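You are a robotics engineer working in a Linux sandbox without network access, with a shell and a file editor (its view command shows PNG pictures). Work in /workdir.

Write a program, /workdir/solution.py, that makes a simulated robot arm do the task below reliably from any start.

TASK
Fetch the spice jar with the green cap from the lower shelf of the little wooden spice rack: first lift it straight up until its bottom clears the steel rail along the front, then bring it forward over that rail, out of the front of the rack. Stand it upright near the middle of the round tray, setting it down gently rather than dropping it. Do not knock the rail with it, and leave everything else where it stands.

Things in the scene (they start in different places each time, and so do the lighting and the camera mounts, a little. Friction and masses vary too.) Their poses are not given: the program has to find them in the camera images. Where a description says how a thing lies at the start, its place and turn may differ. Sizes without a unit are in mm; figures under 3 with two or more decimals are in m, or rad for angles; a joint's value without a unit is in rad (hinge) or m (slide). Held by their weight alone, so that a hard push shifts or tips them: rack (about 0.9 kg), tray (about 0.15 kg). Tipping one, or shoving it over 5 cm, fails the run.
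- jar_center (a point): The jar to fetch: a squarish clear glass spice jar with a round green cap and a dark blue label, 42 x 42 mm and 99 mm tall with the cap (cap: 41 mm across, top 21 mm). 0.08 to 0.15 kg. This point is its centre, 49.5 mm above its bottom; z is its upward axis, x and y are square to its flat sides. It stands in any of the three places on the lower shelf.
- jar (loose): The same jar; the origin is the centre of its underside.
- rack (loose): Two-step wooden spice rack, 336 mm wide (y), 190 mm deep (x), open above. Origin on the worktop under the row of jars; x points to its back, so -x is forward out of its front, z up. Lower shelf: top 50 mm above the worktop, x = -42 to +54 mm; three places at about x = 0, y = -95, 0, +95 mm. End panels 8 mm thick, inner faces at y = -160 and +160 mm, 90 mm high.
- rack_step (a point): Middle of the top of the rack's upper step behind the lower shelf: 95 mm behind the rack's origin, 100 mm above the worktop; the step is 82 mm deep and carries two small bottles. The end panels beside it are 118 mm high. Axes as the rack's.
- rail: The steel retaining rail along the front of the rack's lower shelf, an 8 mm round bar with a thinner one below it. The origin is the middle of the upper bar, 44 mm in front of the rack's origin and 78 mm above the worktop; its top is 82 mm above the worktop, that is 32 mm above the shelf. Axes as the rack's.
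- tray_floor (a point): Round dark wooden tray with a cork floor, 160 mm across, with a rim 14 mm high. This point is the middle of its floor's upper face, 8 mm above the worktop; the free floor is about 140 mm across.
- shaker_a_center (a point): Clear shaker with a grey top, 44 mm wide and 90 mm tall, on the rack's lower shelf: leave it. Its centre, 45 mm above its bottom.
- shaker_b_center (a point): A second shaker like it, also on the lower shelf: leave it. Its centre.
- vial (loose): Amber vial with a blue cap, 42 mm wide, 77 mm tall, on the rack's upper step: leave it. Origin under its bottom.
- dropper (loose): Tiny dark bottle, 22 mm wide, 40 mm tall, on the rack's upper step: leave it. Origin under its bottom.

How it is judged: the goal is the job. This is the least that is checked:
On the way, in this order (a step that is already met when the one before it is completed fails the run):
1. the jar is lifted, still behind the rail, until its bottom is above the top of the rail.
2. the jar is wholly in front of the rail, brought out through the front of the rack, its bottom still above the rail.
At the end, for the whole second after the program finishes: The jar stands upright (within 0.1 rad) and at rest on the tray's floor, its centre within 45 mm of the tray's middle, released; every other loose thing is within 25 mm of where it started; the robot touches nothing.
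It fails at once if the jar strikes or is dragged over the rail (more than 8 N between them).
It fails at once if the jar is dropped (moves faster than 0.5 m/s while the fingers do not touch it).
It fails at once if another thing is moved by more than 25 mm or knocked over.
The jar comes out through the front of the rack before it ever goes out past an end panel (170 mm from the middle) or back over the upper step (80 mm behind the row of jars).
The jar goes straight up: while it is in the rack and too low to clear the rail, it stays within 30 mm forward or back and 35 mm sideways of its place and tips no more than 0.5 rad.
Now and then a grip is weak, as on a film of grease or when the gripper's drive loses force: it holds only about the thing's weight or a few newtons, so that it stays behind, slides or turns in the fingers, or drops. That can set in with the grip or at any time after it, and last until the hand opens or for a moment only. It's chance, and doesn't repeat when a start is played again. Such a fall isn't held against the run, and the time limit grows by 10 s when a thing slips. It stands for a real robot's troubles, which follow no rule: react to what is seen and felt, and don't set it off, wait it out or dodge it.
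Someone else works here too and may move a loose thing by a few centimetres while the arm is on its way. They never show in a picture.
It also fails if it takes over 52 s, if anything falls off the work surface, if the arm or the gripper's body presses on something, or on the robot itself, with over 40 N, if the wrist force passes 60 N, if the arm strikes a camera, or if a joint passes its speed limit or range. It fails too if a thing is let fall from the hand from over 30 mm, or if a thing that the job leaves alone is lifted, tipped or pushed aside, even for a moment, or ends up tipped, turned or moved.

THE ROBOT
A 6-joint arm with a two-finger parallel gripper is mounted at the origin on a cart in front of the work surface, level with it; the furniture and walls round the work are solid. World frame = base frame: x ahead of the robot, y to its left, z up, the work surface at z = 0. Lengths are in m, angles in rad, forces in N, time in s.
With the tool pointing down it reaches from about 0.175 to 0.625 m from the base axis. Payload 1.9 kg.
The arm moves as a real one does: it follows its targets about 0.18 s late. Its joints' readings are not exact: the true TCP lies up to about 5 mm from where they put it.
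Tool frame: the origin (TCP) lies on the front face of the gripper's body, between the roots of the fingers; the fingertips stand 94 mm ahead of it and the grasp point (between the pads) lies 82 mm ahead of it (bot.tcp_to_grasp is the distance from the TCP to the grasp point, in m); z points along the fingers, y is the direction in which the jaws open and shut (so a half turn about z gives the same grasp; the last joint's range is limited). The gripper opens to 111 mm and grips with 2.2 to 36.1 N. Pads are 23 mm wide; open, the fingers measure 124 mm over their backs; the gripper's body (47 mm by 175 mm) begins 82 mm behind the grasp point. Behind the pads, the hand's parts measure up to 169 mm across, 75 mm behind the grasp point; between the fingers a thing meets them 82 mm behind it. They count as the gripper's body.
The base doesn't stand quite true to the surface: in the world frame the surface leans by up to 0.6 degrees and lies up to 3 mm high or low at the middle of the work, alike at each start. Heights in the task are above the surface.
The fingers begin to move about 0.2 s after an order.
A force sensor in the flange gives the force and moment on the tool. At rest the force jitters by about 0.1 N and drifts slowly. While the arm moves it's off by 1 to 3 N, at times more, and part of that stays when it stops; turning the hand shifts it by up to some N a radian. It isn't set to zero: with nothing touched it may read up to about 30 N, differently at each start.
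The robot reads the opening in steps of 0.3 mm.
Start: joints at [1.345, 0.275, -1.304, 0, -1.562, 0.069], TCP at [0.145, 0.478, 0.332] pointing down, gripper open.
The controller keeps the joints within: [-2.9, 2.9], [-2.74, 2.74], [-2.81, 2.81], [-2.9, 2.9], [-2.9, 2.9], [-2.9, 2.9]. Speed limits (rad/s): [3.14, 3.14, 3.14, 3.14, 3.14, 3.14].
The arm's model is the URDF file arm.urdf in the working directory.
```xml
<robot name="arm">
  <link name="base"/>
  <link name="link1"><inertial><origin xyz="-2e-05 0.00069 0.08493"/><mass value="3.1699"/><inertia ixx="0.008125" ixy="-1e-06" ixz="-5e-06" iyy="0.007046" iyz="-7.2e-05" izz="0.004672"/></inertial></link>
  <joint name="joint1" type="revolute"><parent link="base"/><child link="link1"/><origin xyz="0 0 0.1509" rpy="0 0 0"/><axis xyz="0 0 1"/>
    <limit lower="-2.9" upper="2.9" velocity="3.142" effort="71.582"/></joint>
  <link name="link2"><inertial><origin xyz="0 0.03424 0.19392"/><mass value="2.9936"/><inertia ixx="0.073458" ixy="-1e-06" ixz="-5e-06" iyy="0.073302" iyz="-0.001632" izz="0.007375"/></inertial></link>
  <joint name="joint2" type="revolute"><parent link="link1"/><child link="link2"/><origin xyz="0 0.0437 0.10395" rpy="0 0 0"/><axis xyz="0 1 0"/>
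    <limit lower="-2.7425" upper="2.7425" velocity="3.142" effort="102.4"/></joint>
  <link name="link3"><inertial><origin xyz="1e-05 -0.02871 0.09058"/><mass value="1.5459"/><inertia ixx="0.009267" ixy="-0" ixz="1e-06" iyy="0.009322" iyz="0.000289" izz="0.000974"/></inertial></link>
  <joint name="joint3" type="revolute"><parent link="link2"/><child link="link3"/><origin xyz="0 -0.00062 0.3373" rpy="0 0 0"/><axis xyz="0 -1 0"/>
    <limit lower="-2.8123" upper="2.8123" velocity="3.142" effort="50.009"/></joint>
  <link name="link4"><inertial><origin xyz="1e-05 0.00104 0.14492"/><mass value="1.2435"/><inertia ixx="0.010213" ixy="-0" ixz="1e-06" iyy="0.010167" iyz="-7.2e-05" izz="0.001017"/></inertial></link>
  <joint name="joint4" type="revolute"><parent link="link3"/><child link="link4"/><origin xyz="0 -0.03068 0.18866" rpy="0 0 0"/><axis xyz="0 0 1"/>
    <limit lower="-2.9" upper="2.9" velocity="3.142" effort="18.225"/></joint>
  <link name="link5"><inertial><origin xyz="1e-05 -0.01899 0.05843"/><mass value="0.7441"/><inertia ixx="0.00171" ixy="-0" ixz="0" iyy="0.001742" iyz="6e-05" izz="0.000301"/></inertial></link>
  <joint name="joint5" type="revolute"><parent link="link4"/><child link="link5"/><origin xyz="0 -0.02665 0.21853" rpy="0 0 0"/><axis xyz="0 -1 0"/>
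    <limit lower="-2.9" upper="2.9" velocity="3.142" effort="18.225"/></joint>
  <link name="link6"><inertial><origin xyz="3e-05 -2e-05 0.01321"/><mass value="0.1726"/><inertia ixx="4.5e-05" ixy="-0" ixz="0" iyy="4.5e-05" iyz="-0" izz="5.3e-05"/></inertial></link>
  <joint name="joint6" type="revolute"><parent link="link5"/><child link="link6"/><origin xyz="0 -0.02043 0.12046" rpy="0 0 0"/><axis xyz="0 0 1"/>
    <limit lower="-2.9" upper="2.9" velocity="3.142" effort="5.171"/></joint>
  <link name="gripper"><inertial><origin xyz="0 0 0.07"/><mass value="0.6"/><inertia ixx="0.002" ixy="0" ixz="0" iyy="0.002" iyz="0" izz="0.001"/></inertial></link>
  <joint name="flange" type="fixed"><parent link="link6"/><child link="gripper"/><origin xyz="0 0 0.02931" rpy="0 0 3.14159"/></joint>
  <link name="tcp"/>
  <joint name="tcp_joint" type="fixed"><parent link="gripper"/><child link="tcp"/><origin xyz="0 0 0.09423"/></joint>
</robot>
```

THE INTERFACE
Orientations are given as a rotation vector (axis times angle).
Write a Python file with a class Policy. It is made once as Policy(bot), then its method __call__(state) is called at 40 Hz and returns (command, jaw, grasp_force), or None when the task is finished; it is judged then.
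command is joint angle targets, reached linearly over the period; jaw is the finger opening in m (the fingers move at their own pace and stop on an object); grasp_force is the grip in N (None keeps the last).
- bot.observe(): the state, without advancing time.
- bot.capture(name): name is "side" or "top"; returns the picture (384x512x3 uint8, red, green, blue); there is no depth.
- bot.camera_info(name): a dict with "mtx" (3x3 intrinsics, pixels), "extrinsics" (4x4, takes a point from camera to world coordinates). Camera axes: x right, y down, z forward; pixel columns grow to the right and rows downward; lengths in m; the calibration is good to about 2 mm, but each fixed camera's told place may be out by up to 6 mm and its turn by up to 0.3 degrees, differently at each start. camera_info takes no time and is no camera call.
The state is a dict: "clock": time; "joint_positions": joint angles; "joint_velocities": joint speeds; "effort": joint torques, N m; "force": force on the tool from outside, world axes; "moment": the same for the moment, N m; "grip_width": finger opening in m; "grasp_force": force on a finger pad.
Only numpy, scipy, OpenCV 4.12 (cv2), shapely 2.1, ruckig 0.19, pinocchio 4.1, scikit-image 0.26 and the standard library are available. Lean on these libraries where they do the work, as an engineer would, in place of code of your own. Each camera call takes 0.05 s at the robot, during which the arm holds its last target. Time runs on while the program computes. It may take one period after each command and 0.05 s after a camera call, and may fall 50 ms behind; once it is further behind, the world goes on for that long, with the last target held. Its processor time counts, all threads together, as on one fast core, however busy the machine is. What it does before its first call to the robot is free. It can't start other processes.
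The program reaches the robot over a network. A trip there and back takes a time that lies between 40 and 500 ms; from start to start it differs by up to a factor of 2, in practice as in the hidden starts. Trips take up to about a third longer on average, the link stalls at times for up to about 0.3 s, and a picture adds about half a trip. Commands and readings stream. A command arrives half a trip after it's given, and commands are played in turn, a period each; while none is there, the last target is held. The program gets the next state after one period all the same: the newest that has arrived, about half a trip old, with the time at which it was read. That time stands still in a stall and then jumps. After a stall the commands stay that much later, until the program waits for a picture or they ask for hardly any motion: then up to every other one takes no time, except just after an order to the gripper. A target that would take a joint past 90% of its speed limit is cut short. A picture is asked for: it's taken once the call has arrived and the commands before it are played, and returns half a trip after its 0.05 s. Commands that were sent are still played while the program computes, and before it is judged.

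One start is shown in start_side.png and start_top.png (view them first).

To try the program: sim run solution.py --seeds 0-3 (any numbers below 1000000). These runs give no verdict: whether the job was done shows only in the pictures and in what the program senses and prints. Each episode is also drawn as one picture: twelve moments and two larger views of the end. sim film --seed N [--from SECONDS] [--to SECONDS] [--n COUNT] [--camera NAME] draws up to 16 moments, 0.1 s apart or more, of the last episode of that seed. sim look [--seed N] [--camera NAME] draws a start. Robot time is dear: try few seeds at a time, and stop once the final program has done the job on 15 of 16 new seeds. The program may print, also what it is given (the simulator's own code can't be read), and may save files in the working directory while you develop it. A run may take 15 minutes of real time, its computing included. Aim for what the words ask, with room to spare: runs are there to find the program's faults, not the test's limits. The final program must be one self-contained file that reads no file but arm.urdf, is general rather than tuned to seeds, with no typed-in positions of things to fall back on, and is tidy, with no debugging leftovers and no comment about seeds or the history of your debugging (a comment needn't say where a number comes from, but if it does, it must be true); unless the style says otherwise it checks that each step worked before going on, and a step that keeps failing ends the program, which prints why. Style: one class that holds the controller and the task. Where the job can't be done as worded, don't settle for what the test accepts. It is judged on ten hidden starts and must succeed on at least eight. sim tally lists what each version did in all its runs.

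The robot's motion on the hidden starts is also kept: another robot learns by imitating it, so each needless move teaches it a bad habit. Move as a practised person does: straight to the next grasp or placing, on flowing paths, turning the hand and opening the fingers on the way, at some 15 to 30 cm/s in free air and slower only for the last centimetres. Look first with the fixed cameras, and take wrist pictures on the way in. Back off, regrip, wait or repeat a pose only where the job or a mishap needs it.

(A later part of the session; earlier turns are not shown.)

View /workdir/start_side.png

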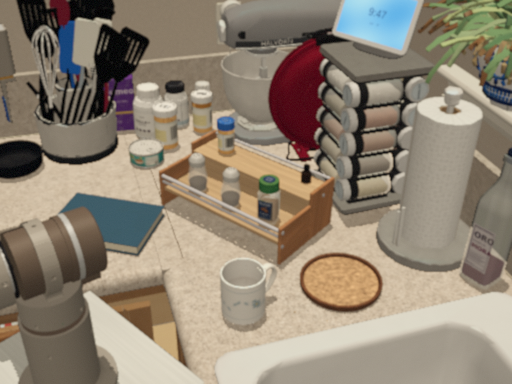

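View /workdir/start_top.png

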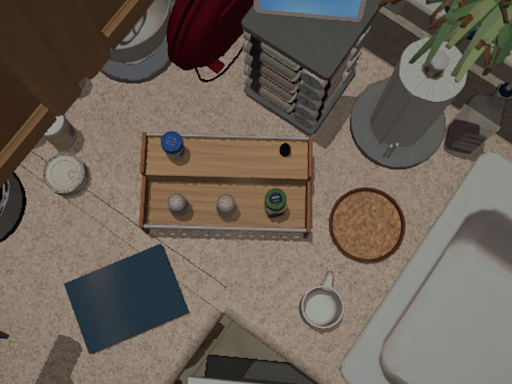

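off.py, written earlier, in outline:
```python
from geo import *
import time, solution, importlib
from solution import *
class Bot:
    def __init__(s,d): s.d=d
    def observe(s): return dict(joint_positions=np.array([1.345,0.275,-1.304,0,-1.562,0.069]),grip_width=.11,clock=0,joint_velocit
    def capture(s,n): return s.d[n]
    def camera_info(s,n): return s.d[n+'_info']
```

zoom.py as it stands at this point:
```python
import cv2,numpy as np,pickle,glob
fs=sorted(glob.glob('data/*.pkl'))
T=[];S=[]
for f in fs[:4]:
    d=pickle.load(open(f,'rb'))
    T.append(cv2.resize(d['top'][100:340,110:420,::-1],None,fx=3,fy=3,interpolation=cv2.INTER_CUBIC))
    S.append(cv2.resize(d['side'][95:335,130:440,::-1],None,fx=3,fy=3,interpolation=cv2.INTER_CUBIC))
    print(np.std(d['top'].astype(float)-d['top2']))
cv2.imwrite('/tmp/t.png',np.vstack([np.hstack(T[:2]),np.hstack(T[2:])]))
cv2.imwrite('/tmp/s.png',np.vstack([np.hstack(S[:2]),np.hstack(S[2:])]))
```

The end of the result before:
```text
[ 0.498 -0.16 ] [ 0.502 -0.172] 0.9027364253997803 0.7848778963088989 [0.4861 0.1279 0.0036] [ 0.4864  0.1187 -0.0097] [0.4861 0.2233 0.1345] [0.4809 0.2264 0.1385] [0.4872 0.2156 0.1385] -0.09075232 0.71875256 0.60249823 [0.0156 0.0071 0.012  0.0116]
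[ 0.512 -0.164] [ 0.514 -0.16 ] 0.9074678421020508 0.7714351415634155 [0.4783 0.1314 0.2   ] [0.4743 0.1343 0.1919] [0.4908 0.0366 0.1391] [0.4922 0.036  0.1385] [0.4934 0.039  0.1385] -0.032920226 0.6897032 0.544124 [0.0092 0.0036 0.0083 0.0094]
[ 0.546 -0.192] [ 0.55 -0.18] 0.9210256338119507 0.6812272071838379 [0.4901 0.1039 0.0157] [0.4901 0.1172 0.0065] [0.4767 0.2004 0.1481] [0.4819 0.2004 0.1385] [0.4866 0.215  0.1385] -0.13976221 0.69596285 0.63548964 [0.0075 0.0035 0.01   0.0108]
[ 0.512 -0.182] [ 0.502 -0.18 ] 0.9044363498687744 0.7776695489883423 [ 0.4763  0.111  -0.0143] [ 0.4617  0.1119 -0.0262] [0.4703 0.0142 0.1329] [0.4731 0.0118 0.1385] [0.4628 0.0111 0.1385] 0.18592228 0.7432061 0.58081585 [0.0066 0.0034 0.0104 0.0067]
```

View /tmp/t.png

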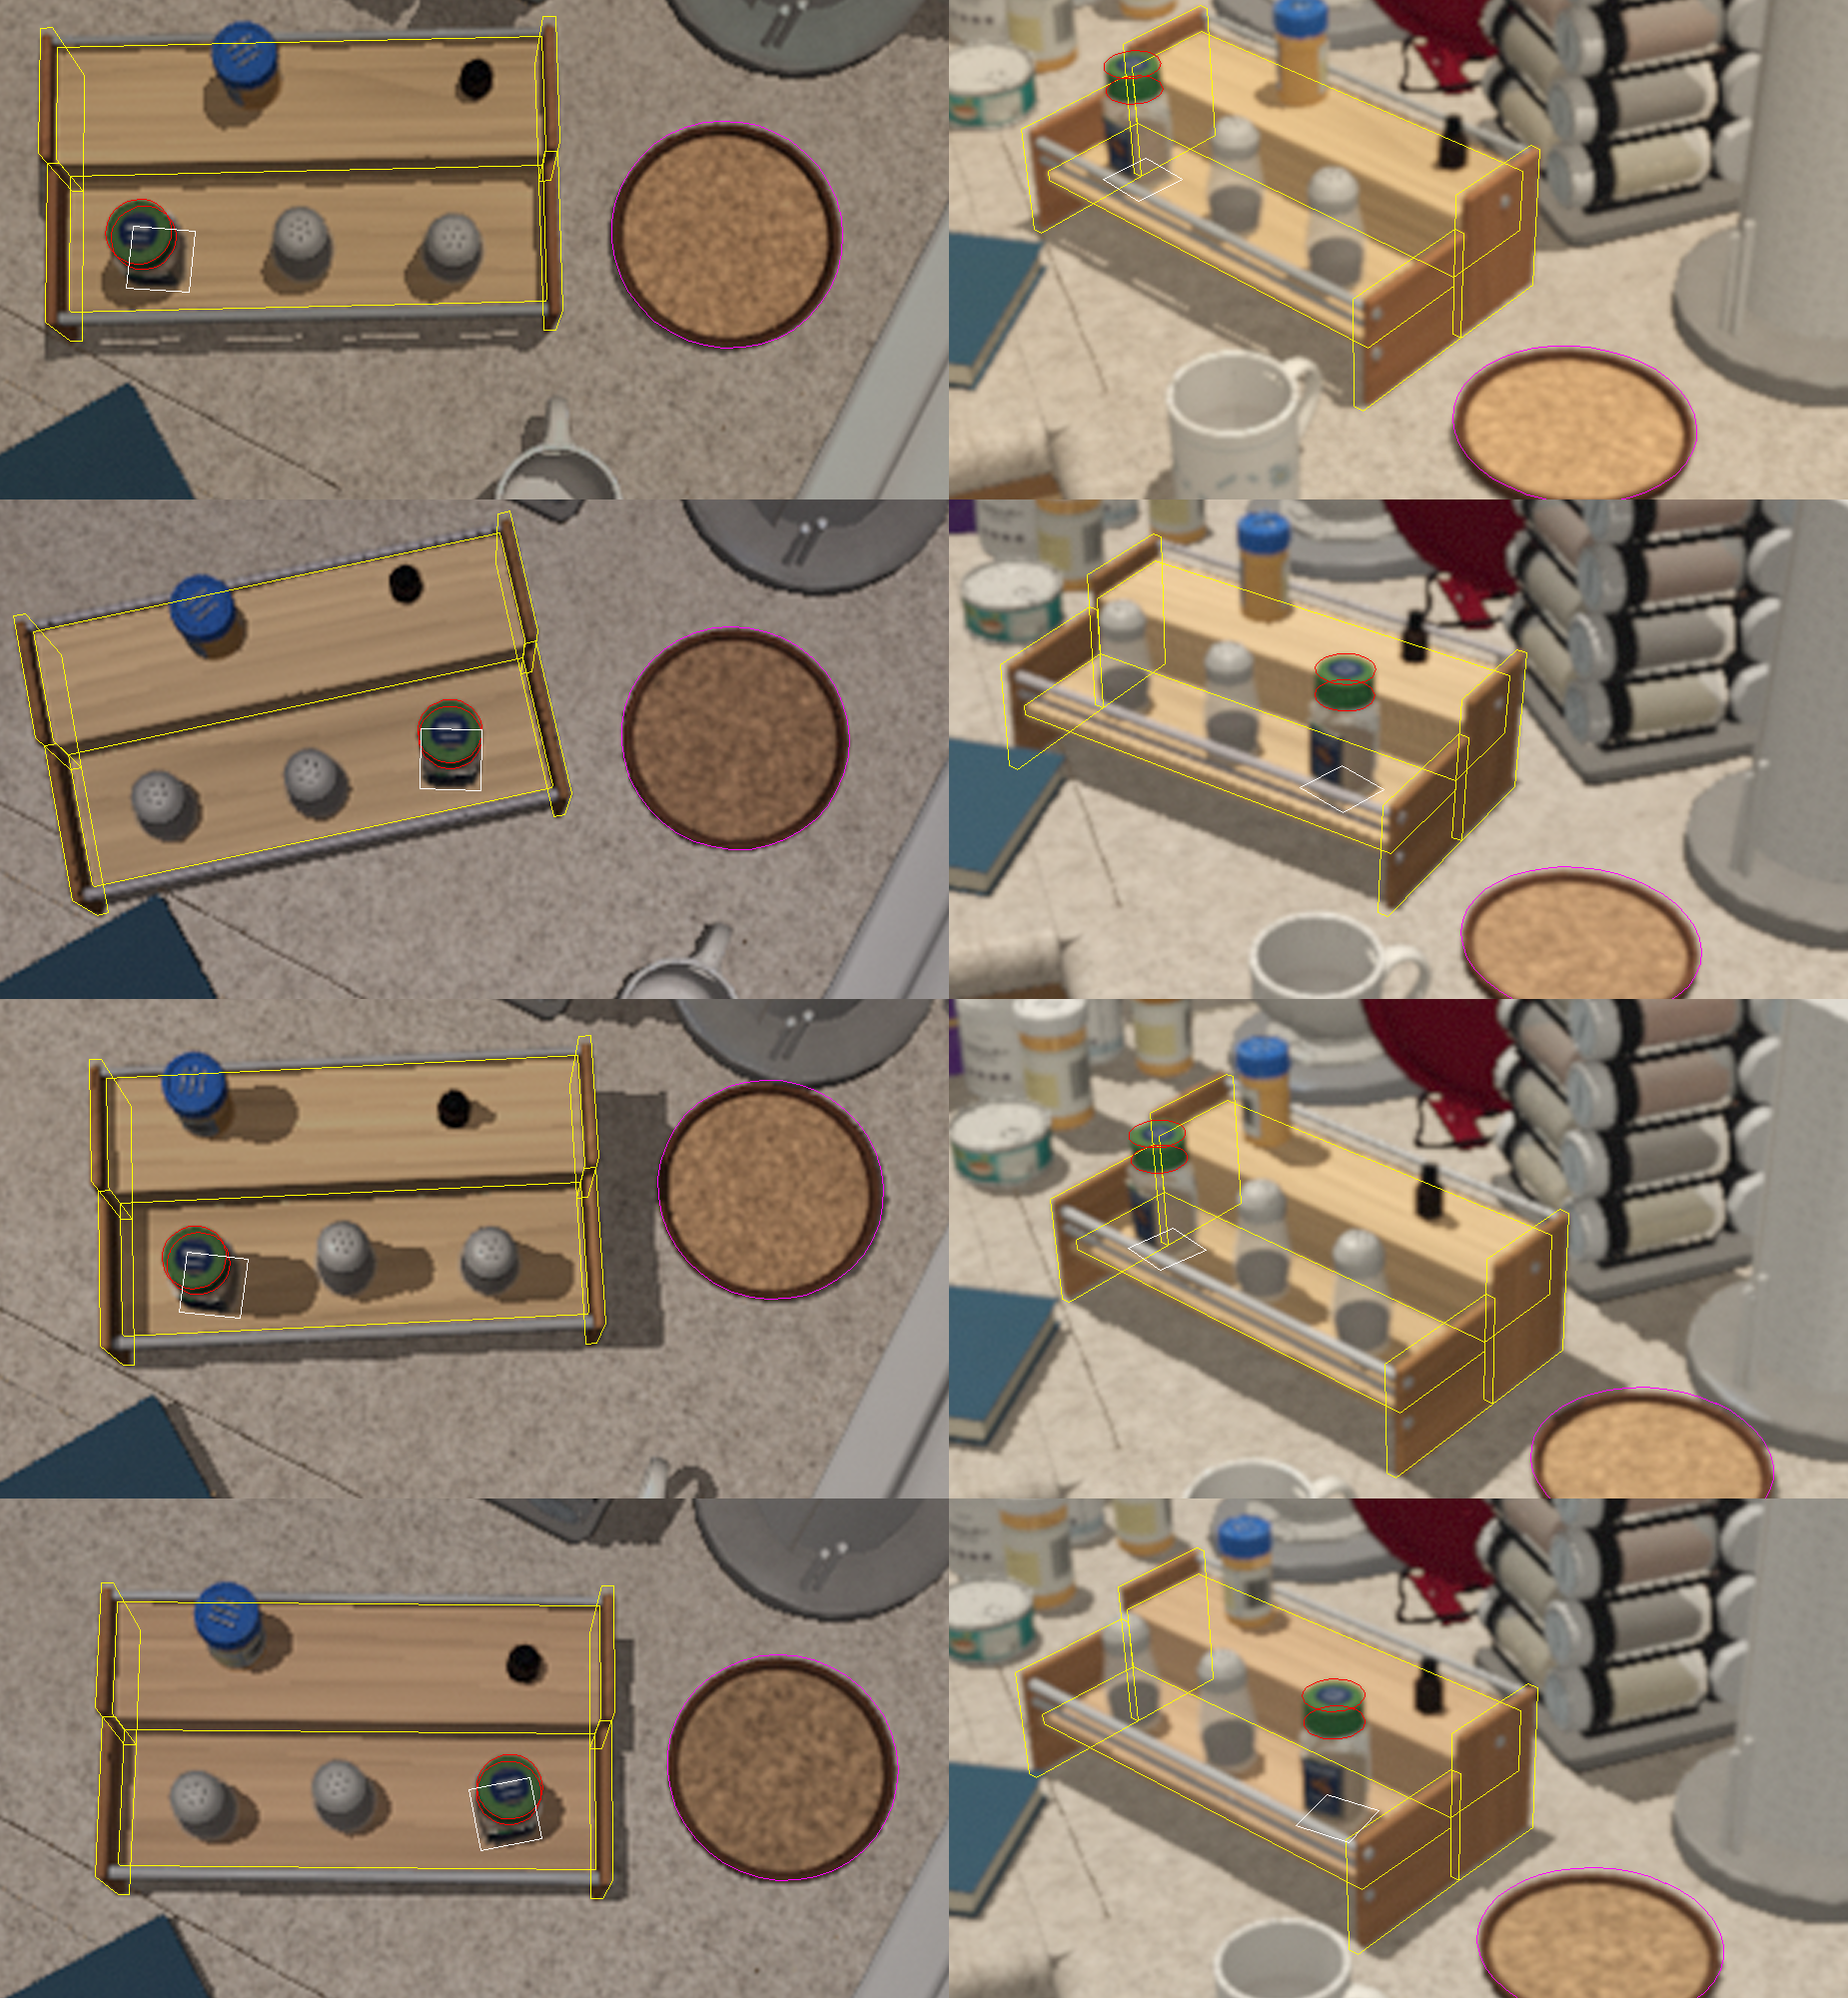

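```bash
cd /workdir; mkdir -p logs; cat > tail.py <<'E'


import pickle as _pk, os as _os
_Base = Policy
class _Bot:
    def __init__(s, bot, log): s.b=bot; s.log=log; s.tcp_to_grasp=bot.tcp_to_grasp
    def observe(s): return s.b.observe()
    def camera_info(s,n): return s.b.camera_info(n)
    def capture(s,n):
        t0=s.b.observe()['clock']; im=s.b.capture(n)
        s.log['pics'].append(dict(name=n,img=im,info=s.b.camera_info(n),t0=t0,state=s.b.observe(),k=len(s.log['steps'])))
        return im
class Policy(_Base):
    def __init__(s, bot):
        s._log=dict(pics=[],steps=[]); s._bot=bot
        super().__init__(_Bot(bot,s._log))
    def _save(s):
        key=int(abs(s._bot.camera_info('top')['extrinsics'][0,3])*1e6)
        _pk.dump(s._log,open('logs/%d.pkl'%key,'wb')); return key
    def __call__(s,state):
        try: r=super().__call__(state)
        except Exception:
            print('log',s._save()); raise
        s._log['steps'].append((state,r))
        if r is None: print('log',s._save())
        elif len(s._log['steps'])%40==0: s._save()
        if len(s._log['steps'])==1: print('key',s._save())
        return r
E
cat > dev.sh <<'E'
cat ${SRC:-solution.py} tail.py > dev.py; sim run dev.py --seeds $1
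E
sh dev.sh 0-1; ls pics
```

```text
seed 0: ran (11.84 s)
  peaks (forces smoothed over 0.04 s; joint_speed as a share of its limit): {'wrist_N': 7.28, 'joint_speed': 0.28}
  printed:
    cap [0.47028681 0.01418489 0.13289855] yaw 0.14503765 rack [ 0.47632469  0.11098264 -0.01430756] tray [ 0.512 -0.182] [ 0.502 -0.18 ] [ 0.46191321  0.11327626 -0.03265053]
    top [0.47307858 0.01178368 0.1385    ] side [0.462843   0.01109108 0.1385    ]
    key 241630
    hover [0. 0. 0.] [ 0.46126346  0.11297697 -0.01780474]
    tray [ 0.5   -0.182]
    log 241630
seed 1: ran (12.07 s)
  peaks (forces smoothed over 0.04 s; joint_speed as a share of its limit): {'wrist_N': 8.7, 'joint_speed': 0.25}
  printed:
    cap [0.48613838 0.2232612  0.13448927] yaw -0.11585095 rack [0.48614175 0.12793463 0.00363183] tray [ 0.498 -0.16 ] [ 0.502 -0.172] [ 0.48812269  0.11901158 -0.00345638]
    top [0.48093837 0.22640087 0.1385    ] side [0.48719817 0.21555067 0.1385    ]
    key 241423
    hover [0.00148344 0.00049649 0.        ] [ 0.48764768  0.11824859 -0.00286972]
    tray [ 0.502 -0.172]
    log 241423
seed 0 drawn, picture: /workdir/pics/film_6_0.png
seed 1 drawn, picture: /workdir/pics/film_6_1.png
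2 run
film_6_0.png
film_6_1.png
look_1.png
look_2.png
look_3.png
look_4.png
```

View /workdir/pics/film_6_0.png

```bash
cd /workdir; cat > show.py <<'E'
from off import *
import sys
P=Policy(Bot(None))
def load(k): return pickle.load(open('logs/%s.pkl'%k,'rb'))
def trace(k,step=3,t0=0,t1=99):
    L=load(k); f0=L['steps'][0][0]['force']; m0=L['steps'][0][0]['moment']
    pk={p['k']:p for p in L['pics']}
    for i,(s,r) in enumerate(L['steps']):
        if not t0<=s['clock']<=t1: continue
        if (i%step==0 or i in pk) and r is not None:
            print('%3d %.2f'%(i,s['clock']),'cmd',np.round(P._hand(r[0])[0]*1000,1),'act',np.round(P._hand(s['joint_positions'])[0]*1000,1),'F',np.round(s['force']-f0,1),'M',np.round(s['moment']-m0,2),'w %.1f/%.0f g %.1f'%(s['grip_width']*1000,r[1]*1000,s['grasp_force']), ('PIC %.2f-%.2f'%(pk[i]['t0'],pk[i]['state']['clock'])) if i in pk else '')
def pics(keys,out='/tmp/t.png',z=4,h=55):
    R=[]
    for k in keys:
        L=load(k);T=[]
        for p in L['pics'][2:]:
            g=P._hand(p['state']['joint_positions'])[0]; u=proj(p['info'],g)[0]
            im=cv2.getRectSubPix(p['img'][:,:,::-1].copy(),(2*h,2*h),(float(u[0]),float(u[1]-10)))
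            im=cv2.resize(im,None,fx=z,fy=z,interpolation=cv2.INTER_CUBIC); cv2.circle(im,(h*z,(h+10)*z),2,(0,0,255),-1)
            cv2.putText(im,'%s %.1f'%(k,p['t0']),(4,14),0,.5,(0,255,255),1)
            T.append(im)
        R.append(np.hstack(T))
    w=max(r.shape[1] for r in R)
    cv2.imwrite(out,np.vstack([np.pad(r,((0,0),(0,w-r.shape[1]),(0,0))) for r in R]))
E
python3 -c "
from show import *
trace(241630);pics([241630,241423])"
```

View /tmp/t.png

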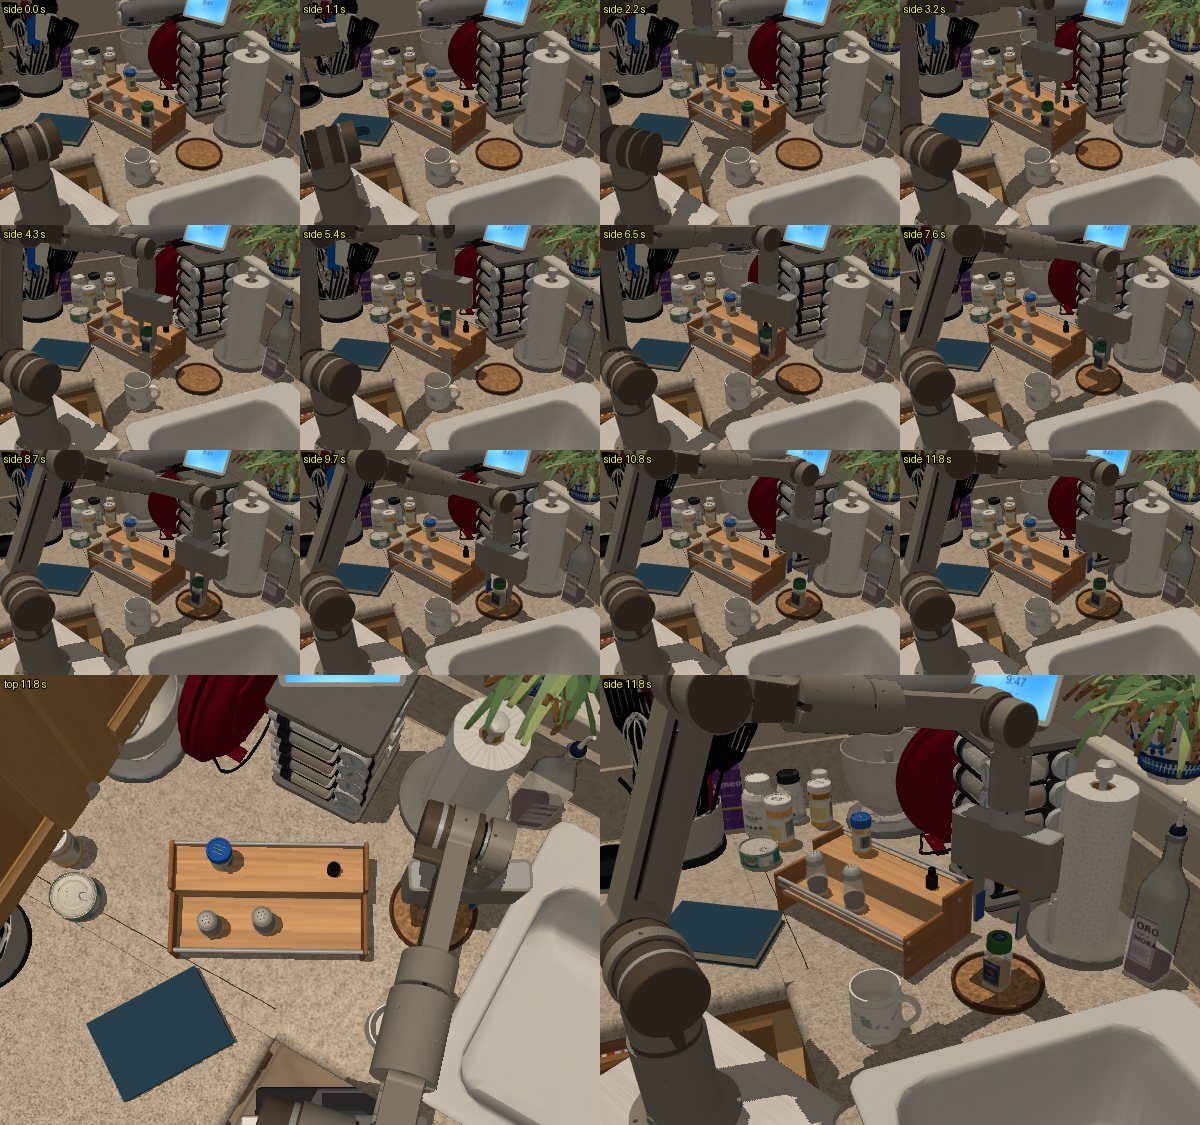

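```text
  0 0.00 cmd [143.8 474.5 244.9] act [143.7 474.6 244.9] F [0. 0. 0.] M [0. 0. 0.] w 110.8/74 g 0.0 PIC 0.09-0.21
  3 0.28 cmd [144.8 473.  244.8] act [143.7 474.6 244.9] F [ 0.  -0.5  0. ] M [-0.01  0.    0.01] w 110.8/74 g 0.0 
  6 0.36 cmd [147.7 468.9 244.6] act [143.7 474.4 244.7] F [-0.1  0.1  0.4] M [ 0.02 -0.    0.01] w 110.8/74 g 0.0 
  9 0.43 cmd [153.2 461.1 244.2] act [143.4 472.9 243.4] F [-0.3  0.1 -0.2] M [0.01 0.02 0.  ] w 110.8/74 g 0.0 
 12 0.51 cmd [161.4 449.5 243.6] act [144.4 470.9 242.6] F [-0.7  0.7 -0.6] M [ 0.02  0.02 -0.01] w 107.6/74 g 0.0 
 15 0.58 cmd [172.  434.4 242.9] act [147.4 467.2 243. ] F [-1.6  1.1 -1. ] M [0.05 0.03 0.  ] w 99.5/74 g 0.0 
 18 0.66 cmd [183.9 417.4 242.1] act [152.8 460.2 243.3] F [-0.7  1.2  0. ] M [ 0.05  0.03 -0.  ] w 90.2/74 g 0.0 
 21 0.73 cmd [196.  400.3 241.2] act [160.7 449.5 243.1] F [-0.6  0.3 -0.4] M [ 0.04 -0.01 -0.01] w 81.0/74 g 0.0 
 24 0.81 cmd [208.1 383.1 240.4] act [170.6 435.7 242.7] F [-0.5 -0.2 -0.3] M [ 0.   -0.01  0.  ] w 75.3/74 g 0.0 
 27 0.88 cmd [220.2 365.9 239.5] act [181.8 420.1 242.3] F [ 0.1 -0.6 -0.6] M [-0.01 -0.02  0.  ] w 74.3/74 g 0.0 
 30 0.96 cmd [232.2 348.8 238.7] act [193.6 403.6 241.7] F [ 0.5 -0.6 -0.4] M [-0.01 -0.05 -0.01] w 74.0/74 g 0.0 
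 33 1.03 cmd [244.3 331.6 237.8] act [205.5 386.7 241.1] F [2.  0.5 0.8] M [-0.03 -0.04 -0.01] w 74.0/74 g 0.0 
 36 1.11 cmd [256.4 314.5 237. ] act [217.5 369.7 240.3] F [ 2.5  0.1 -0.6] M [-0.04 -0.07 -0.  ] w 74.0/74 g 0.0 
 39 1.18 cmd [268.5 297.3 236.1] act [229.6 352.6 239.5] F [ 3.  -0.9 -0.1] M [-0.04 -0.07 -0.01] w 74.0/74 g 0.0 
 42 1.26 cmd [280.5 280.1 235.3] act [241.6 335.5 238.8] F [ 2.7 -0.7 -0. ] M [-0.06 -0.08 -0.02] w 74.0/74 g 0.0 
 45 1.33 cmd [292.6 263.  234.4] act [253.6 318.4 237.9] F [ 2.2 -0.8 -0.5] M [-0.08 -0.09 -0.  ] w 74.0/74 g 0.0 
 48 1.41 cmd [304.7 245.8 233.6] act [265.6 301.3 237.1] F [ 3.7 -0.2 -0.6] M [-0.07 -0.09 -0.02] w 74.0/74 g 0.0 
 51 1.48 cmd [316.7 228.6 232.7] act [277.6 284.2 236.3] F [ 4.3 -1.3  0.3] M [-0.11 -0.11 -0.02] w 74.0/74 g 0.0 
 54 1.56 cmd [328.8 211.5 231.9] act [289.7 267.1 235.4] F [ 3.5 -1.2  0.1] M [-0.11 -0.1  -0.01] w 74.0/74 g 0.0 
 57 1.63 cmd [340.9 194.3 231. ] act [301.7 250.1 234.6] F [ 5.  -2.3  1. ] M [-0.13 -0.14 -0.03] w 74.0/74 g 0.0 
 60 1.71 cmd [353.  177.2 230.2] act [313.7 233.  233.7] F [ 5.8 -2.  -0.3] M [-0.14 -0.14 -0.03] w 74.0/74 g 0.0 
 63 1.78 cmd [365.  160.  229.3] act [325.7 215.9 232.9] F [ 3.7 -2.  -0.3] M [-0.13 -0.14 -0.02] w 74.0/74 g 0.0 
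 66 1.86 cmd [377.1 142.8 228.5] act [337.6 198.7 232.3] F [ 6.6 -3.9 -0.2] M [-0.15 -0.16 -0.01] w 74.0/74 g 0.0 
 69 1.93 cmd [389.2 125.7 227.6] act [349.3 181.4 231. ] F [ 7.  -3.1  0.5] M [-0.18 -0.13 -0.03] w 74.0/74 g 0.0 
 72 2.01 cmd [401.3 108.5 226.8] act [361.2 164.4 230.1] F [ 6.7 -4.1  0.2] M [-0.18 -0.13 -0.03] w 74.0/74 g 0.0 
 75 2.08 cmd [413.3  91.4 225.9] act [373.3 147.4 229.3] F [ 6.4 -4.2 -0. ] M [-0.19 -0.17 -0.02] w 74.0/74 g 0.0 
 78 2.16 cmd [425.4  74.2 225.1] act [385.3 130.3 228.4] F [ 6.2 -4.1 -0.6] M [-0.21 -0.17 -0.02] w 74.0/74 g 0.0 
 81 2.23 cmd [437.5  57.1 224.2] act [397.3 113.2 227.6] F [ 6.8 -4.   0.3] M [-0.22 -0.15 -0.03] w 74.0/74 g 0.0 
 84 2.31 cmd [448.8  41.  222.6] act [409.3  96.1 226.7] F [ 7.4 -4.3  1.1] M [-0.24 -0.18 -0.03] w 74.0/74 g 0.0 
 87 2.38 cmd [457.8  28.2 217.8] act [421.4  79.  225.8] F [ 6.9 -5.9 -0.8] M [-0.25 -0.18 -0.03] w 74.0/74 g 0.0 
 90 2.46 cmd [464.   19.3 210.3] act [433.3  62.  224.8] F [ 7.7 -5.9 -0.5] M [-0.28 -0.19 -0.04] w 74.0/74 g 0.0 
 93 2.53 cmd [467.8  14.  200.3] act [444.4  46.3 222.5] F [ 5.8 -6.8  0.8] M [-0.31 -0.17 -0.03] w 74.0/74 g 0.0 
 96 2.61 cmd [469.2  11.9 190.5] act [453.4  33.2 217.9] F [ 8.3 -7.4  0.1] M [-0.33 -0.2  -0.04] w 74.0/74 g 0.0 
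 99 2.68 cmd [469.5  11.6 184.7] act [460.1  23.3 210.8] F [ 8.1 -7.6 -0.3] M [-0.36 -0.19 -0.04] w 74.0/74 g 0.0 
102 2.76 cmd [469.5  11.5 182.4] act [464.8  17.1 202.1] F [ 9.5 -6.7 -0.7] M [-0.34 -0.22 -0.03] w 74.0/74 g 0.0 
105 2.83 cmd [469.5  11.5 181.9] act [466.9  14.1 193.6] F [ 8.7 -7.2 -0.1] M [-0.34 -0.18 -0.04] w 74.0/74 g 0.0 PIC 2.83-2.95
108 3.02 cmd [469.5  11.5 180.5] act [468.9  12.3 183.8] F [ 8.5 -7.9  0.1] M [-0.34 -0.19 -0.05] w 74.0/74 g 0.0 
111 3.10 cmd [469.5  11.5 175.2] act [469.4  12.2 183.2] F [ 8.9 -7.3  0.1] M [-0.33 -0.19 -0.04] w 74.0/74 g 0.0 
114 3.17 cmd [469.5  11.5 165.8] act [469.7  12.1 182.6] F [ 8.4 -7.9 -0.1] M [-0.33 -0.17 -0.04] w 74.0/74 g 0.0 
117 3.25 cmd [469.5  11.5 154. ] act [470.2  12.  180.6] F [ 8.6 -8.   1.2] M [-0.32 -0.18 -0.05] w 74.0/74 g 0.0 
120 3.33 cmd [469.5  11.5 142. ] act [470.4  11.9 175.3] F [ 8.9 -8.4  0.6] M [-0.33 -0.17 -0.04] w 74.0/74 g 0.0 
123 3.40 cmd [469.5  11.5 130. ] act [470.1  11.8 166.4] F [ 7.7 -8.   1. ] M [-0.32 -0.16 -0.03] w 74.0/74 g 0.0 
126 3.48 cmd [469.5  11.5 118.9] act [469.6  11.7 155.4] F [ 8.4 -7.6  0. ] M [-0.33 -0.17 -0.04] w 74.0/74 g 0.0 
129 3.55 cmd [469.5  11.5 111. ] act [469.5  11.7 143.9] F [ 8.6 -8.4 -0.4] M [-0.33 -0.15 -0.04] w 74.0/74 g 0.0 
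132 3.62 cmd [469.5  11.5 107.6] act [469.4  11.7 132.4] F [ 8.1 -8.3 -0.8] M [-0.34 -0.18 -0.04] w 74.0/74 g 0.0 
135 3.70 cmd [469.5  11.5 107. ] act [468.9  11.6 121.6] F [ 8.4 -8.1 -0.1] M [-0.33 -0.18 -0.04] w 74.0/74 g 0.0 
138 3.77 cmd [469.5  11.5 107. ] act [468.4  11.6 113.7] F [ 8.4 -8.4 -0. ] M [-0.34 -0.18 -0.03] w 74.0/0 g 0.0 
141 3.85 cmd [469.5  11.5 107. ] act [468.7  11.6 109.7] F [ 8.3 -8.   0.1] M [-0.35 -0.16 -0.04] w 74.0/0 g 0.0 
144 3.92 cmd [469.5  11.5 107. ] act [469.4  11.6 108.5] F [ 8.  -7.6 -0. ] M [-0.32 -0.17 -0.04] w 74.0/0 g 0.0 
147 4.00 cmd [469.5  11.5 107. ] act [469.8  11.6 108. ] F [ 7.7 -7.3  0.2] M [-0.31 -0.17 -0.04] w 72.6/0 g 0.0 
150 4.08 cmd [469.5  11.5 107. ] act [469.9  11.6 107.8] F [ 8.  -7.4  0.4] M [-0.32 -0.17 -0.04] w 65.3/0 g 0.0 
153 4.15 cmd [469.5  11.5 107. ] act [469.8  11.6 107.5] F [ 7.9 -7.2  0.4] M [-0.32 -0.17 -0.04] w 56.4/0 g 0.0 
156 4.22 cmd [469.5  11.5 107. ] act [469.8  11.8 107.4] F [ 8.6 -7.   0.3] M [-0.22 -0.18 -0.04] w 47.2/0 g 0.0 
159 4.30 cmd [469.5  11.5 107.3] act [469.8  11.7 107.4] F [ 8.6 -7.3  0.6] M [-0.22 -0.19 -0.04] w 41.5/0 g 19.8 
162 4.38 cmd [469.5  11.5 109.8] act [469.8  11.6 107.4] F [ 8.4 -7.7  0.4] M [-0.32 -0.17 -0.04] w 41.5/0 g 19.8 
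165 4.45 cmd [469.5  11.5 116.5] act [469.8  11.6 107.4] F [ 8.3 -7.5  0.4] M [-0.3  -0.17 -0.05] w 41.5/0 g 19.8 
168 4.53 cmd [469.5  11.5 127.1] act [469.6  11.6 107.3] F [ 9.1 -7.3 -0.2] M [-0.3  -0.27 -0.05] w 40.9/0 g 20.0 
171 4.60 cmd [469.5  11.5 139. ] act [467.1  11.4 108.2] F [ 8.3 -7.5 -2.3] M [-0.33 -0.14 -0.04] w 40.9/0 g 20.0 
174 4.67 cmd [469.5  11.5 151. ] act [467.   11.4 114.3] F [ 8.1 -8.1 -2.7] M [-0.33 -0.16 -0.04] w 40.9/0 g 20.0 
177 4.75 cmd [469.5  11.5 161.7] act [468.7  11.5 125.2] F [ 8.2 -8.8 -1.3] M [-0.35 -0.2  -0.04] w 40.9/0 g 20.0 
180 4.83 cmd [469.5  11.5 168.9] act [469.6  11.5 136.9] F [ 8.7 -7.8 -2.2] M [-0.34 -0.19 -0.04] w 40.9/0 g 20.0 
183 4.90 cmd [469.5  11.5 171.7] act [469.7  11.6 148.1] F [ 8.7 -8.2 -1.4] M [-0.33 -0.16 -0.04] w 40.9/0 g 20.0 
186 4.97 cmd [469.5  11.5 172. ] act [470.1  11.6 158.4] F [ 8.4 -8.3 -1.5] M [-0.34 -0.18 -0.04] w 40.9/0 g 20.0 
187 5.00 cmd [469.3  11.5 172. ] act [470.3  11.6 161.3] F [ 8.7 -8.1 -1.1] M [-0.33 -0.18 -0.04] w 40.9/0 g 20.0 PIC 5.00-5.11
189 5.16 cmd [468.6  11.6 172. ] act [469.7  11.5 170. ] F [ 7.6 -8.3 -1.8] M [-0.35 -0.17 -0.04] w 40.9/0 g 20.0 
192 5.23 cmd [464.8  11.6 172. ] act [469.2  11.5 170.6] F [ 8.4 -8.2 -1.2] M [-0.34 -0.16 -0.05] w 40.9/0 g 20.0 
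195 5.31 cmd [456.7  11.7 172. ] act [468.9  11.5 170.9] F [ 8.6 -8.  -2.1] M [-0.34 -0.18 -0.05] w 40.9/0 g 20.0 
198 5.38 cmd [444.   11.9 172. ] act [468.1  11.4 171.7] F [ 9.2 -7.3 -1.1] M [-0.32 -0.24 -0.04] w 40.9/0 g 20.0 
201 5.46 cmd [426.8  12.2 172. ] act [463.9  11.  172. ] F [ 8.8 -8.3 -1.2] M [-0.35 -0.24 -0.04] w 40.9/0 g 20.0 
204 5.53 cmd [408.   12.2 172. ] act [456.   11.2 171.9] F [ 9.5 -8.1 -1.3] M [-0.33 -0.25 -0.04] w 40.9/0 g 20.0 
207 5.61 cmd [392.3   9.4 172. ] act [444.2  11.3 172.2] F [ 9.4 -7.5 -1. ] M [-0.34 -0.24 -0.05] w 40.9/0 g 20.0 
210 5.68 cmd [380.9   3.5 172. ] act [428.8  11.7 172.8] F [ 9.4 -7.5 -0.6] M [-0.35 -0.2  -0.05] w 40.9/0 g 20.0 
213 5.76 cmd [373.3  -5.4 172. ] act [412.3  11.2 173.4] F [ 8.4 -8.1 -1.3] M [-0.29 -0.15 -0.04] w 40.9/0 g 20.0 
216 5.83 cmd [369.4 -17.7 172. ] act [397.5   8.7 173.8] F [ 8.8 -7.9 -1.7] M [-0.29 -0.15 -0.04] w 40.9/0 g 20.0 
219 5.91 cmd [369.5 -34.  172. ] act [385.8   3.4 173.9] F [ 8.5 -7.9 -1. ] M [-0.29 -0.14 -0.04] w 40.9/0 g 20.0 
222 5.98 cmd [373.4 -53.2 172. ] act [377.8  -4.9 173.8] F [ 8.4 -6.6 -0.7] M [-0.26 -0.11 -0.05] w 40.9/0 g 20.0 
225 6.06 cmd [381.6 -72.2 172. ] act [373.4 -16.6 173.8] F [ 8.6 -7.1 -1.4] M [-0.28 -0.11 -0.05] w 40.9/0 g 20.0 
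228 6.13 cmd [393.6 -89.2 172. ] act [372.5 -31.6 173.7] F [ 7.5 -8.  -1.2] M [-0.3  -0.15 -0.04] w 40.9/0 g 20.0 
231 6.21 cmd [ 408.7 -103.8  172. ] act [375.  -48.8 173.5] F [ 7.1 -8.7 -1.1] M [-0.35 -0.12 -0.05] w 40.9/0 g 20.0 
234 6.28 cmd [ 425.4 -116.6  172. ] act [381.9 -66.3 173.6] F [ 6.3 -8.6 -1.2] M [-0.36 -0.1  -0.04] w 40.9/0 g 20.0 
237 6.36 cmd [ 442.1 -129.3  172. ] act [392.8 -82.8 173.7] F [ 7.7 -9.1 -1.2] M [-0.38 -0.1  -0.04] w 40.9/0 g 20.0 
240 6.43 cmd [ 458.9 -141.9  172. ] act [406.7 -97.8 173.7] F [ 7.7 -8.8 -1.9] M [-0.38 -0.16 -0.04] w 40.9/0 g 20.0 
243 6.51 cmd [ 474.8 -154.   171.9] act [ 422.  -111.5  173.6] F [ 6.4 -9.1 -1.8] M [-0.35 -0.15 -0.05] w 40.9/0 g 20.0 
246 6.58 cmd [ 488.1 -164.   169.4] act [ 438.1 -124.6  173.3] F [ 7.5 -9.3 -1.5] M [-0.35 -0.16 -0.04] w 40.9/0 g 20.0 
249 6.66 cmd [ 498.2 -171.6  163.5] act [ 454.4 -137.4  173. ] F [10.  -8.4 -1.2] M [-0.36 -0.18 -0.04] w 40.9/0 g 20.0 
252 6.73 cmd [ 505.4 -177.1  154.2] act [ 470.  -149.4  172.1] F [ 8.5 -9.8 -0.6] M [-0.4  -0.2  -0.05] w 40.9/0 g 20.0 
255 6.81 cmd [ 510.1 -180.5  141.5] act [ 483.5 -159.8  169.2] F [  9.2 -10.   -1. ] M [-0.41 -0.2  -0.05] w 40.9/0 g 20.0 
258 6.88 cmd [ 511.9 -181.9  127. ] act [ 493.7 -167.9  163.3] F [ 9.6 -9.3  0.6] M [-0.39 -0.2  -0.05] w 40.9/0 g 20.0 
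261 6.96 cmd [ 512.  -182.   115.4] act [ 501.7 -174.1  154.4] F [ 8.4 -9.7 -0.4] M [-0.41 -0.21 -0.04] w 40.9/0 g 20.0 
264 7.03 cmd [ 512.  -182.   108.4] act [ 506.8 -178.1  142.6] F [  9.8 -10.4  -0.6] M [-0.4  -0.22 -0.04] w 40.9/0 g 20.0 
267 7.11 cmd [ 512.  -182.   105.6] act [ 509.3 -180.1  129.7] F [ 8.6 -8.8 -1. ] M [-0.4  -0.21 -0.05] w 40.9/0 g 20.0 
270 7.18 cmd [ 512. -182.  105.] act [ 510.2 -180.8  118.7] F [ 8.5 -8.7 -1.3] M [-0.39 -0.19 -0.06] w 40.9/0 g 20.0 
271 7.21 cmd [ 512. -182.  105.] act [ 510.3 -180.9  115.8] F [ 8.5 -9.1 -1.7] M [-0.38 -0.17 -0.05] w 40.9/0 g 20.0 PIC 7.21-7.33
273 7.38 cmd [ 511.7 -182.   104.3] act [ 511.7 -181.6  107.2] F [ 9.1 -9.3 -1.3] M [-0.38 -0.17 -0.05] w 40.9/0 g 20.0 
276 7.45 cmd [ 510.3 -182.   100.8] act [ 512.3 -181.8  106.7] F [ 8.9 -9.6 -1.2] M [-0.4  -0.17 -0.04] w 40.9/0 g 20.0 
279 7.53 cmd [ 507.3 -182.    93.3] act [ 512.4 -182.   106.2] F [ 9.1 -9.2 -1.1] M [-0.38 -0.18 -0.05] w 40.9/0 g 20.0 
282 7.60 cmd [ 503.6 -182.    84. ] act [ 512.3 -182.1  104.9] F [ 9.2 -9.1 -0.9] M [-0.37 -0.2  -0.05] w 40.9/0 g 20.0 
285 7.67 cmd [ 501.1 -182.    77.7] act [ 511.1 -182.2  101. ] F [ 8.4 -9.1 -0.5] M [-0.37 -0.19 -0.05] w 40.9/0 g 20.0 
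288 7.75 cmd [ 500.1 -182.    75.3] act [ 507.9 -182.1   93.8] F [ 8.5 -9.3 -0.6] M [-0.39 -0.2  -0.05] w 40.9/0 g 20.0 
291 7.83 cmd [ 500. -182.   75.] act [ 503.8 -181.9   85.5] F [ 8.6 -8.9 -1.8] M [-0.39 -0.14 -0.05] w 40.9/0 g 20.0 
294 7.90 cmd [ 500. -182.   75.] act [ 501.1 -181.8   79.6] F [ 8.6 -8.6 -1.4] M [-0.39 -0.16 -0.04] w 40.9/0 g 20.0 
297 7.97 cmd [ 500. -182.   75.] act [ 500.2 -181.9   76.9] F [ 8.2 -9.6 -1.5] M [-0.39 -0.15 -0.03] w 40.9/0 g 20.0 
300 8.05 cmd [ 500.  -182.    74.6] act [ 500.4 -182.1   76.1] F [ 9.  -8.9 -1.3] M [-0.38 -0.19 -0.05] w 40.9/0 g 20.0 
303 8.12 cmd [ 500.  -182.    73.5] act [ 500.4 -182.1   75.6] F [ 8.8 -9.  -0.9] M [-0.36 -0.19 -0.06] w 40.9/0 g 20.0 
306 8.20 cmd [ 500.  -182.    72.4] act [ 500.3 -182.1   75.3] F [ 8.9 -9.2 -0.9] M [-0.38 -0.17 -0.06] w 40.9/0 g 20.0 
309 8.28 cmd [ 500.  -182.    71.3] act [ 500.5 -182.1   75. ] F [ 8.9 -9.2 -0.8] M [-0.38 -0.17 -0.05] w 40.9/0 g 20.0 
312 8.35 cmd [ 500.  -182.    70.1] act [ 500.5 -182.1   74.2] F [ 8.4 -9.9 -0.2] M [-0.4  -0.18 -0.04] w 40.9/0 g 20.0 
315 8.43 cmd [ 500. -182.   69.] act [ 500.2 -182.1   72.8] F [ 8.6 -9.5 -0.9] M [-0.38 -0.17 -0.05] w 40.9/0 g 20.0 
318 8.50 cmd [ 500.  -182.    67.9] act [ 500.1 -182.    71.6] F [ 9.1 -9.  -1. ] M [-0.38 -0.18 -0.04] w 40.9/0 g 20.0 
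321 8.57 cmd [ 500.  -182.    66.8] act [ 500.1 -182.    70.5] F [ 8.7 -9.4 -1.3] M [-0.38 -0.18 -0.04] w 40.9/0 g 20.0 
324 8.65 cmd [ 500.  -182.    65.6] act [ 500.1 -182.    69.3] F [ 8.7 -9.9 -1.3] M [-0.37 -0.17 -0.05] w 40.9/0 g 20.0 
327 8.72 cmd [ 500.  -182.    64.5] act [ 500.  -182.    68.1] F [ 9.  -9.3 -0.9] M [-0.37 -0.16 -0.04] w 40.9/0 g 20.0 
330 8.80 cmd [ 500.  -182.    63.4] act [ 500. -182.   67.] F [ 9.  -9.3 -1.1] M [-0.38 -0.18 -0.04] w 40.9/0 g 20.0 
333 8.88 cmd [ 500.  -182.    62.3] act [ 500.  -182.    65.9] F [ 8.6 -9.4 -1.5] M [-0.38 -0.16 -0.04] w 40.9/0 g 20.0 
336 8.95 cmd [ 500.  -182.    61.1] act [ 500.  -182.    64.8] F [ 7.9 -9.6 -1. ] M [-0.39 -0.15 -0.04] w 40.9/0 g 20.0 
339 9.03 cmd [ 500. -182.   60.] act [ 500.  -182.1   63.7] F [ 8.2 -9.8  1.5] M [-0.37 -0.15 -0.05] w 40.9/0 g 20.0 
342 9.10 cmd [ 500.  -182.    59.3] act [ 500.5 -182.2   63.6] F [ 7.4 -9.2  1.9] M [-0.27 -0.02 -0.03] w 40.9/74 g 20.0 
345 9.18 cmd [ 500.  -182.    59.3] act [ 501.  -182.2   63. ] F [ 8.  -8.9  2.6] M [-0.19 -0.08 -0.03] w 40.9/74 g 20.0 
348 9.25 cmd [ 500.  -182.    59.3] act [ 501.3 -182.3   62.8] F [ 7.1 -8.4  6.2] M [-0.04  0.11 -0.03] w 40.9/74 g 20.0 
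351 9.32 cmd [ 500.  -182.    59.3] act [ 501.3 -182.3   62.8] F [ 6.6 -8.2  8. ] M [ 0.02  0.25 -0.03] w 40.9/74 g 20.0 
354 9.40 cmd [ 500.  -182.    59.3] act [ 501.8 -182.6   60.8] F [ 8.6 -9.6  0.8] M [-0.37 -0.2  -0.04] w 44.4/74 g 0.0 
357 9.45 cmd [ 500.  -182.    59.3] act [ 499.4 -181.9   58.5] F [ 8.  -9.  -0.1] M [-0.35 -0.09 -0.05] w 49.6/74 g 0.0 
360 9.55 cmd [ 500.  -182.    59.3] act [ 499.7 -182.    58.5] F [ 8.9 -9.5  0.1] M [-0.39 -0.19 -0.05] w 61.5/74 g 0.0 
363 9.62 cmd [ 500.  -182.    59.5] act [ 499.7 -182.1   58.5] F [ 9.3 -9.4  0.6] M [-0.4  -0.18 -0.04] w 70.5/74 g 0.0 
366 9.70 cmd [ 500. -182.   62.] act [ 499.1 -181.9   58. ] F [ 8.5 -9.9  0. ] M [-0.4  -0.16 -0.05] w 73.2/74 g 0.0 
369 9.78 cmd [ 500.  -182.    68.8] act [ 499.7 -182.1   58.7] F [ 8.5 -9.8  0.4] M [-0.4  -0.17 -0.05] w 73.7/74 g 0.0 
372 9.85 cmd [ 500. -182.   80.] act [ 499.5 -181.9   58.5] F [ 9.  -9.5  0.4] M [-0.39 -0.17 -0.05] w 74.0/74 g 0.0 
375 9.93 cmd [ 500.  -182.    95.6] act [ 499.  -181.8   59.3] F [ 8.9 -9.5 -0.2] M [-0.4  -0.18 -0.05] w 74.0/74 g 0.0 
378 10.00 cmd [ 500.  -182.   112.2] act [ 498.8 -181.7   63. ] F [ 8.5 -9.  -1.3] M [-0.4  -0.16 -0.05] w 74.0/74 g 0.0 
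381 10.07 cmd [ 500.  -182.   125.4] act [ 498.9 -181.8   70.6] F [ 8.6 -8.5 -1.1] M [-0.39 -0.17 -0.05] w 74.0/74 g 0.0 
384 10.15 cmd [ 500.  -182.   134.1] act [ 499.4 -181.9   82.3] F [ 8.8 -8.4 -1.3] M [-0.38 -0.18 -0.05] w 74.0/74 g 0.0 
387 10.22 cmd [ 500.  -182.   138.3] act [ 500.1 -182.1   97.1] F [ 7.5 -8.6 -0.1] M [-0.4  -0.17 -0.05] w 74.0/74 g 0.0 
390 10.30 cmd [ 500.  -182.   139.2] act [ 500.9 -182.3  112.1] F [ 8.9 -9.8  0.8] M [-0.38 -0.17 -0.05] w 74.0/74 g 0.0
```

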